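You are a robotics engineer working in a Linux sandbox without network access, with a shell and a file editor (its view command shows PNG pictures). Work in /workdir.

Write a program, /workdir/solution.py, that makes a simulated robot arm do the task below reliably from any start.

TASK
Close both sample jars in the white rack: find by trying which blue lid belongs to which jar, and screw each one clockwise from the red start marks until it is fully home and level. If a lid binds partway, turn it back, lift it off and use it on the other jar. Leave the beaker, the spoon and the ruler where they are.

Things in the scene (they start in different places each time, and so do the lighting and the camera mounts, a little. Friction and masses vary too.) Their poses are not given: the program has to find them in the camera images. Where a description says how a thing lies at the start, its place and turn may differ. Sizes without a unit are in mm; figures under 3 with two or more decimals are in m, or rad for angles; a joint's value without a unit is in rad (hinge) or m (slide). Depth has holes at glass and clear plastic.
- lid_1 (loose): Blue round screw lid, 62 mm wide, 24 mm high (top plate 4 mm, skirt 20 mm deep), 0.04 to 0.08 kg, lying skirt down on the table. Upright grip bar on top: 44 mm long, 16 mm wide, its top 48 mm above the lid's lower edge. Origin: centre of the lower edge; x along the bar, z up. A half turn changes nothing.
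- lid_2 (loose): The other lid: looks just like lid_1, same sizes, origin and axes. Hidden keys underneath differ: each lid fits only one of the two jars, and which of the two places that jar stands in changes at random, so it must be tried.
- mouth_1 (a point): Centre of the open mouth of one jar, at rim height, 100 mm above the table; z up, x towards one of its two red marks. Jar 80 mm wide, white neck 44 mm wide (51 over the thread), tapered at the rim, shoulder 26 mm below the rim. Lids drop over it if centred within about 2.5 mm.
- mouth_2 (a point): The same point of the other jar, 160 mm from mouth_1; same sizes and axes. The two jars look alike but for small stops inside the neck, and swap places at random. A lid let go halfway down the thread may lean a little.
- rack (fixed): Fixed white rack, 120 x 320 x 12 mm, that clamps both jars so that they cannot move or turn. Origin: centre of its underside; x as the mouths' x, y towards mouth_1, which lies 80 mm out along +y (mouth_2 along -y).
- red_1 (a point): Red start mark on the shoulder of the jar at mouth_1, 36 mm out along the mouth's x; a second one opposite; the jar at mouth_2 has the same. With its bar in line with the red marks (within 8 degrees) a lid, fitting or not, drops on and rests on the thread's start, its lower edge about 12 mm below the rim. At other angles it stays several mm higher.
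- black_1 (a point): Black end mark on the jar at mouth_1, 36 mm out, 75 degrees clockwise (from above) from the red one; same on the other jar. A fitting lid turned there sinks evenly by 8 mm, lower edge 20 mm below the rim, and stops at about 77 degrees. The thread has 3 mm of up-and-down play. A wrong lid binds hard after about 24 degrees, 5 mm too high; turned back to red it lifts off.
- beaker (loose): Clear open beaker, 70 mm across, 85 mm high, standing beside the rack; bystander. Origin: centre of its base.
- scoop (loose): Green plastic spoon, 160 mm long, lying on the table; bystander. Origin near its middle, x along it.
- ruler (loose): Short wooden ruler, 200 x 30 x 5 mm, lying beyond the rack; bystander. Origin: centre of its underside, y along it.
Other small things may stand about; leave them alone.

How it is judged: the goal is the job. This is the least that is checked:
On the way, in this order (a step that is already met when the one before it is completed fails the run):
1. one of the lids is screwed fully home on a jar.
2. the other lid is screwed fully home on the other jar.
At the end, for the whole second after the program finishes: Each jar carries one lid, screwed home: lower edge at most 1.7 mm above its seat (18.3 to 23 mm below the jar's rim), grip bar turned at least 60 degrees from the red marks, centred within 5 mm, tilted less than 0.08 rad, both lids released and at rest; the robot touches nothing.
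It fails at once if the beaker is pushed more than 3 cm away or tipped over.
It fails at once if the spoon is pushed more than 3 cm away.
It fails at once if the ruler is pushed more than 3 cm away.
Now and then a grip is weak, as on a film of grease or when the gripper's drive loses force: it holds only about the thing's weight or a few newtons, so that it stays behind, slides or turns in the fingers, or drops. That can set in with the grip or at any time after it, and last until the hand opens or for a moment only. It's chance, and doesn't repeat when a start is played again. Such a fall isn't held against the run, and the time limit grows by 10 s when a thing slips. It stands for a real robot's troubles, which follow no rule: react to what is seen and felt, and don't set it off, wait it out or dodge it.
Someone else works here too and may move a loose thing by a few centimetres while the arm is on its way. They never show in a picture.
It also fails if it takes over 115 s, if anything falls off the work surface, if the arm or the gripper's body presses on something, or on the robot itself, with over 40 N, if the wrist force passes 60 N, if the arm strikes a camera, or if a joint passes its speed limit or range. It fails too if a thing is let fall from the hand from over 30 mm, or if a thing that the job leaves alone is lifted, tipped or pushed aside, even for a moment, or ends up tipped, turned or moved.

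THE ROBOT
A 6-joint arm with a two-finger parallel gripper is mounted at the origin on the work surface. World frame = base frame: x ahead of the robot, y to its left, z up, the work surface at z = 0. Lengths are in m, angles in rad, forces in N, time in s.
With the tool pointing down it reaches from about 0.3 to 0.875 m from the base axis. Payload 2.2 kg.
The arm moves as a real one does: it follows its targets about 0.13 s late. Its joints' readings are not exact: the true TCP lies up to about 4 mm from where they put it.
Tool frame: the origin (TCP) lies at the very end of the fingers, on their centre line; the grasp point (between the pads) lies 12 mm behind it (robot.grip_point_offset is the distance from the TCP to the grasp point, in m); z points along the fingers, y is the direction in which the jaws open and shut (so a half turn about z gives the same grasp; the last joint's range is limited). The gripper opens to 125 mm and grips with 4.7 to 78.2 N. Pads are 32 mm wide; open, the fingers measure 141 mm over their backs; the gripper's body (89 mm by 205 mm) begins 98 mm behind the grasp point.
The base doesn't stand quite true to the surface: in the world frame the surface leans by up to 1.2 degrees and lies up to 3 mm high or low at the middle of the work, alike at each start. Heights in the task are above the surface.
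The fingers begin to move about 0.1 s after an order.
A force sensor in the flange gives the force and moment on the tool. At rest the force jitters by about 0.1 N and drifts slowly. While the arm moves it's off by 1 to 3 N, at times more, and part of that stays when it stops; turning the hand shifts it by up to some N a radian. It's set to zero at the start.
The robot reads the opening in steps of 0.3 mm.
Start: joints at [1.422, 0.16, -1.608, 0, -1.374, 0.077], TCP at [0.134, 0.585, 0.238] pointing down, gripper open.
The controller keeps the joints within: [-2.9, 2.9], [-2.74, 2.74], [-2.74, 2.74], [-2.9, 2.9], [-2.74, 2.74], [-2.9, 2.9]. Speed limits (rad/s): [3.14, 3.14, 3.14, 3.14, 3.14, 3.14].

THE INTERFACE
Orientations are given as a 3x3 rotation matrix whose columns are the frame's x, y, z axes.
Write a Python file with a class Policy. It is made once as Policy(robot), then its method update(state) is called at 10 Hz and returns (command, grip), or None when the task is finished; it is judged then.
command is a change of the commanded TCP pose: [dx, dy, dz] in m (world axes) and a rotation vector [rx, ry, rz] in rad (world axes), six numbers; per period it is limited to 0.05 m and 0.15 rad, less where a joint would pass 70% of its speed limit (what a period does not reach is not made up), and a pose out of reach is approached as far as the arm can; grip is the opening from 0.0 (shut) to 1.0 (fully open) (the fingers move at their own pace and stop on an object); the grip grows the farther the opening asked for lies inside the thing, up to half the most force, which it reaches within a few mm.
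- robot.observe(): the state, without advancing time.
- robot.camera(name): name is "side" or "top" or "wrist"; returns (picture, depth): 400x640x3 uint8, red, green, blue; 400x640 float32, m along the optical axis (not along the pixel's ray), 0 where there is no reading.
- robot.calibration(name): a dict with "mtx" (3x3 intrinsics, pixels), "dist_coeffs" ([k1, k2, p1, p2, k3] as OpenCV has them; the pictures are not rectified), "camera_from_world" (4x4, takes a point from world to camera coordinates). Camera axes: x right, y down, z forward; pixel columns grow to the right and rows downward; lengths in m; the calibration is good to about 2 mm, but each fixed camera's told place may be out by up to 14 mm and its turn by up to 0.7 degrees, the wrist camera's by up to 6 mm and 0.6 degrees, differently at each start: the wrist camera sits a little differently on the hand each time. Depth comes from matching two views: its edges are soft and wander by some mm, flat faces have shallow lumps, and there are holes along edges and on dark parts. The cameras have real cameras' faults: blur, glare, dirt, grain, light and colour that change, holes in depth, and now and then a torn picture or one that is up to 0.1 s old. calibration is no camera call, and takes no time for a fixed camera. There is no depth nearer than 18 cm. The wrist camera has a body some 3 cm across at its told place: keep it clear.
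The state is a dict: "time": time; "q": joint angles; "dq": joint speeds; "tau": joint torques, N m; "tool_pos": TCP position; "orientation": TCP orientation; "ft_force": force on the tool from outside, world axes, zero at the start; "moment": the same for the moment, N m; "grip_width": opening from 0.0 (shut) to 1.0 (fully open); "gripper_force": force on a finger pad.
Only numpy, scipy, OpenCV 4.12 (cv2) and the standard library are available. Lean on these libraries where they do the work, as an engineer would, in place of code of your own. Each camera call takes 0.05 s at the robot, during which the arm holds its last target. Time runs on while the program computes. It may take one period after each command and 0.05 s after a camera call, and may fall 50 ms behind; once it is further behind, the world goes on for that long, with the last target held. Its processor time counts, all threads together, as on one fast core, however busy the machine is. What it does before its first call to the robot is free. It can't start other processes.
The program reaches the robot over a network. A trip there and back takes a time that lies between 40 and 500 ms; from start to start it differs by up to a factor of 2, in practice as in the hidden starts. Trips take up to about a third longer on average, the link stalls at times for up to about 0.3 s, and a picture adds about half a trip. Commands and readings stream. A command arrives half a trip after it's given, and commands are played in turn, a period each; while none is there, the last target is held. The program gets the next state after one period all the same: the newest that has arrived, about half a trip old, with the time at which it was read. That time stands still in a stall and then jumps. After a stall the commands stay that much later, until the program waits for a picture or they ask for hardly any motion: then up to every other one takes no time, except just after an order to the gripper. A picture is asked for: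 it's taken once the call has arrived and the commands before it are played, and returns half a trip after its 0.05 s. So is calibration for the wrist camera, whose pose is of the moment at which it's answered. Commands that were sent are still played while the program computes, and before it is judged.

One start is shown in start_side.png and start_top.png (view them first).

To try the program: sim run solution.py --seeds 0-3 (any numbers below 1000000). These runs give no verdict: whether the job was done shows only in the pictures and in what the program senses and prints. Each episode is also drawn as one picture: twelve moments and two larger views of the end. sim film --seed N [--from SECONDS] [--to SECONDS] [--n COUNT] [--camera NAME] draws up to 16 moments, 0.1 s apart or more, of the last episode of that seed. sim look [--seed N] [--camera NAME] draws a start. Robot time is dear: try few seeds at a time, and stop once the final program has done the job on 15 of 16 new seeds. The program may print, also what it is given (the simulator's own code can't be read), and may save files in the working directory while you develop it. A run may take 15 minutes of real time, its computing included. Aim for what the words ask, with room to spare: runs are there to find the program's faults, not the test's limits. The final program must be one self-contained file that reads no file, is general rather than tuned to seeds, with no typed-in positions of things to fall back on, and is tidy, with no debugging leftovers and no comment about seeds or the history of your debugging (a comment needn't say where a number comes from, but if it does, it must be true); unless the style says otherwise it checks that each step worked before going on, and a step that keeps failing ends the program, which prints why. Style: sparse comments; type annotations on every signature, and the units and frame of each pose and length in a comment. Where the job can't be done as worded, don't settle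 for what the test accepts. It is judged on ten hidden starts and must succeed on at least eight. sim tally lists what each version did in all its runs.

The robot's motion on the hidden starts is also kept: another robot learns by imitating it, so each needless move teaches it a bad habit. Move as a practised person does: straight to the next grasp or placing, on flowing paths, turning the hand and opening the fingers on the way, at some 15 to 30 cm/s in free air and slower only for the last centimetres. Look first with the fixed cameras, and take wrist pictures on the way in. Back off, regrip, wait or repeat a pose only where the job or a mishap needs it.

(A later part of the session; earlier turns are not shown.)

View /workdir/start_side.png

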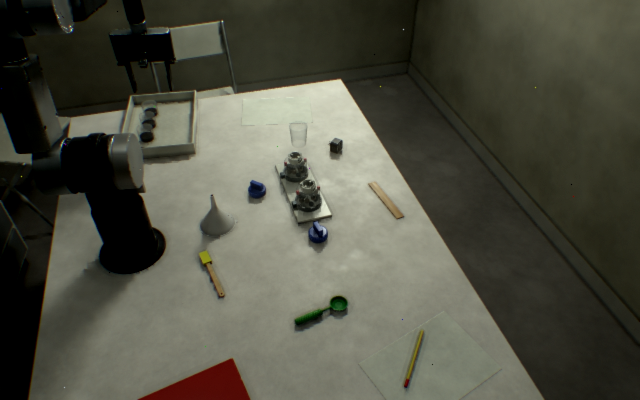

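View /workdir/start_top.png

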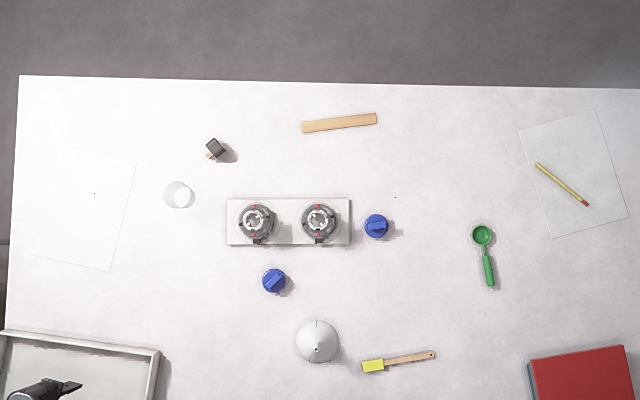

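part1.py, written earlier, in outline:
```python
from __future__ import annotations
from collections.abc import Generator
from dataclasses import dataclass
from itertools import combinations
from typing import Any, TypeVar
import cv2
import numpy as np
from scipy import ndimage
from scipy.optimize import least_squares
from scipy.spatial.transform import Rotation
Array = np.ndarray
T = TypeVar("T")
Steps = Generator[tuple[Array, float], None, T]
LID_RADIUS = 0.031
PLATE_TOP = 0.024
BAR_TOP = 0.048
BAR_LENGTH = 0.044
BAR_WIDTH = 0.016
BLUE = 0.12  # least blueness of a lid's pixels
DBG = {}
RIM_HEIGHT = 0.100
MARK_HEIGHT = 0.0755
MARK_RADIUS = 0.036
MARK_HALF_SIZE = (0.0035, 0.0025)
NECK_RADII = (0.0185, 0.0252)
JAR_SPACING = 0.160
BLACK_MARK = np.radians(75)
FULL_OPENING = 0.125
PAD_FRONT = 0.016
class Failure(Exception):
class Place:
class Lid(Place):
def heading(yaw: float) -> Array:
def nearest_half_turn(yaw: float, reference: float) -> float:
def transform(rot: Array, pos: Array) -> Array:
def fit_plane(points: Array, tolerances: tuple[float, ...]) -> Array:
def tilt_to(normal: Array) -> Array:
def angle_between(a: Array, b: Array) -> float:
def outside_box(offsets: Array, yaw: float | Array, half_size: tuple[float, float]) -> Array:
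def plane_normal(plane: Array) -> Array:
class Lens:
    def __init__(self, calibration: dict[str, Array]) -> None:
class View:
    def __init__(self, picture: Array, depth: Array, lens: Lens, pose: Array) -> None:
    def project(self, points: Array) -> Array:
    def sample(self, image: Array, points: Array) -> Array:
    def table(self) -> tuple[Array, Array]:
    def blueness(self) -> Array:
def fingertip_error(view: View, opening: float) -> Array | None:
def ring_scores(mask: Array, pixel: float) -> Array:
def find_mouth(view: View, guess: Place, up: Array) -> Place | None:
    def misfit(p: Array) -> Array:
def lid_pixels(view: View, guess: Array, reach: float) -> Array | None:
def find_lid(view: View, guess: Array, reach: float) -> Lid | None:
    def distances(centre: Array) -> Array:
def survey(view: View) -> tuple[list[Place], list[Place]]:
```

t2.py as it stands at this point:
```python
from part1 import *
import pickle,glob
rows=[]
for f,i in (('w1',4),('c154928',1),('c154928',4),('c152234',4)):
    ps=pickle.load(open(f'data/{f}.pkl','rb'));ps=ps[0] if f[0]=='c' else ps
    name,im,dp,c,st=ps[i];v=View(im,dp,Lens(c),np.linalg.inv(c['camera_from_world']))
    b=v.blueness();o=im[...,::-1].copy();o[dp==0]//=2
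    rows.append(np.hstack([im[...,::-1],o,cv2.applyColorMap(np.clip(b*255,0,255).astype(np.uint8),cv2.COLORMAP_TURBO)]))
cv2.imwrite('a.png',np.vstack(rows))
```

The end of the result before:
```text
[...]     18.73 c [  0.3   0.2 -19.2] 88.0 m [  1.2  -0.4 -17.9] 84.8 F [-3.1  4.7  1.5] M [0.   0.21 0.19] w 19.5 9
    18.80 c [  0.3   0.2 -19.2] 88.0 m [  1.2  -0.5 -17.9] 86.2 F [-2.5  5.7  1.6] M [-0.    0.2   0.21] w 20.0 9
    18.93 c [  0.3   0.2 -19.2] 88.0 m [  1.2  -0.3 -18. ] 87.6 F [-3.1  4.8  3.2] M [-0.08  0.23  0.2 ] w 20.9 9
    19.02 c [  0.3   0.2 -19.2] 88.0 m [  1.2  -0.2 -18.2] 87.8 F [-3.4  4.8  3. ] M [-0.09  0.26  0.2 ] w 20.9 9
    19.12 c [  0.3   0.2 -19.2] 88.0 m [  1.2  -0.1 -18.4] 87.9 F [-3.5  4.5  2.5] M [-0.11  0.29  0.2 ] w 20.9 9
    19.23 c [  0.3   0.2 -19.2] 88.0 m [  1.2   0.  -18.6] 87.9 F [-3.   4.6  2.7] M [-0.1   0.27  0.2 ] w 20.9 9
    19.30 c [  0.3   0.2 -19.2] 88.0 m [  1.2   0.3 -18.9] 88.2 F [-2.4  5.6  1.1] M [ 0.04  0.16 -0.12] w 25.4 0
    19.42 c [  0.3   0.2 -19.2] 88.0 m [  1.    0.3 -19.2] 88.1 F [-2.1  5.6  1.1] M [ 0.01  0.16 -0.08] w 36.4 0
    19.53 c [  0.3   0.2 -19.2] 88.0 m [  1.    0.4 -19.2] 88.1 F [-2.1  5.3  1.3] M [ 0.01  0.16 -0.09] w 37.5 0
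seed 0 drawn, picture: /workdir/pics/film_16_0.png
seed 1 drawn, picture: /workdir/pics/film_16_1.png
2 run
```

```bash
cd /workdir; cat > t2.py <<'E'
from part1 import *
import pickle,glob
rows=[]
for f,i in (('w0',5),('w1',5),('w0',1)):
    ps=pickle.load(open(f'data/{f}.pkl','rb'))
    name,im,dp,c,st=ps[i];v=View(im,dp,Lens(c),np.linalg.inv(c['camera_from_world']))
    l=find_lid(v,st['tool_pos']-[0,0,.03 if i>2 else .1],.03);m=DBG['mask'];F=tilt_to(l.normal)
    u0,v0=(v.project((l.pos+[0,0,.024])[None])[0]-60).astype(int);K=5
    cr=lambda a:cv2.resize(a[v0:v0+120,u0:u0+120],None,fx=K,fy=K,interpolation=cv2.INTER_NEAREST)
    loc=(v.points-l.pos)@F
    dv=cv2.applyColorMap(np.clip((loc[...,2]+.01)/.06*255,0,255).astype(np.uint8),cv2.COLORMAP_TURBO);dv[dp==0]=0
    a,b=cr(im[...,::-1]),cr(dv)
    for I in (a,b):
        cv2.drawContours(I,cv2.findContours(cr(m.astype(np.uint8)),0,1)[0],-1,(0,0,255))
        for z in (0,.024):
            t=np.linspace(0,6.28,60);P=l.pos+np.c_[.031*np.cos(t),.031*np.sin(t),t*0+z]@F.T
            for p in v.project(P): cv2.circle(I,tuple(((p-[u0,v0]+.5)*K).astype(int).tolist()),1,(0,255,0) if z else (0,255,255),-1)
    I=np.zeros((600,600,3),np.uint8)
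    k=(dp>0)&(loc[...,2]>-.005)&(loc[...,2]<.05)&(np.hypot(loc[...,0],loc[...,1])<.04)
    for q,col in zip(loc[k]@F.T@st['orientation'],dv[k]): cv2.circle(I,(int(300+q[1]*8000),int(300-q[0]*8000)),1,col.tolist(),-1)
    cv2.circle(I,(300,300),248,(255,255,255));cv2.rectangle(I,(300-64,300-176),(364,476),(255,255,255))
    rows.append(np.hstack([a,b,I]))
cv2.imwrite('a.png',np.vstack(rows))
E
python3 t2.py
```

View /workdir/a.png

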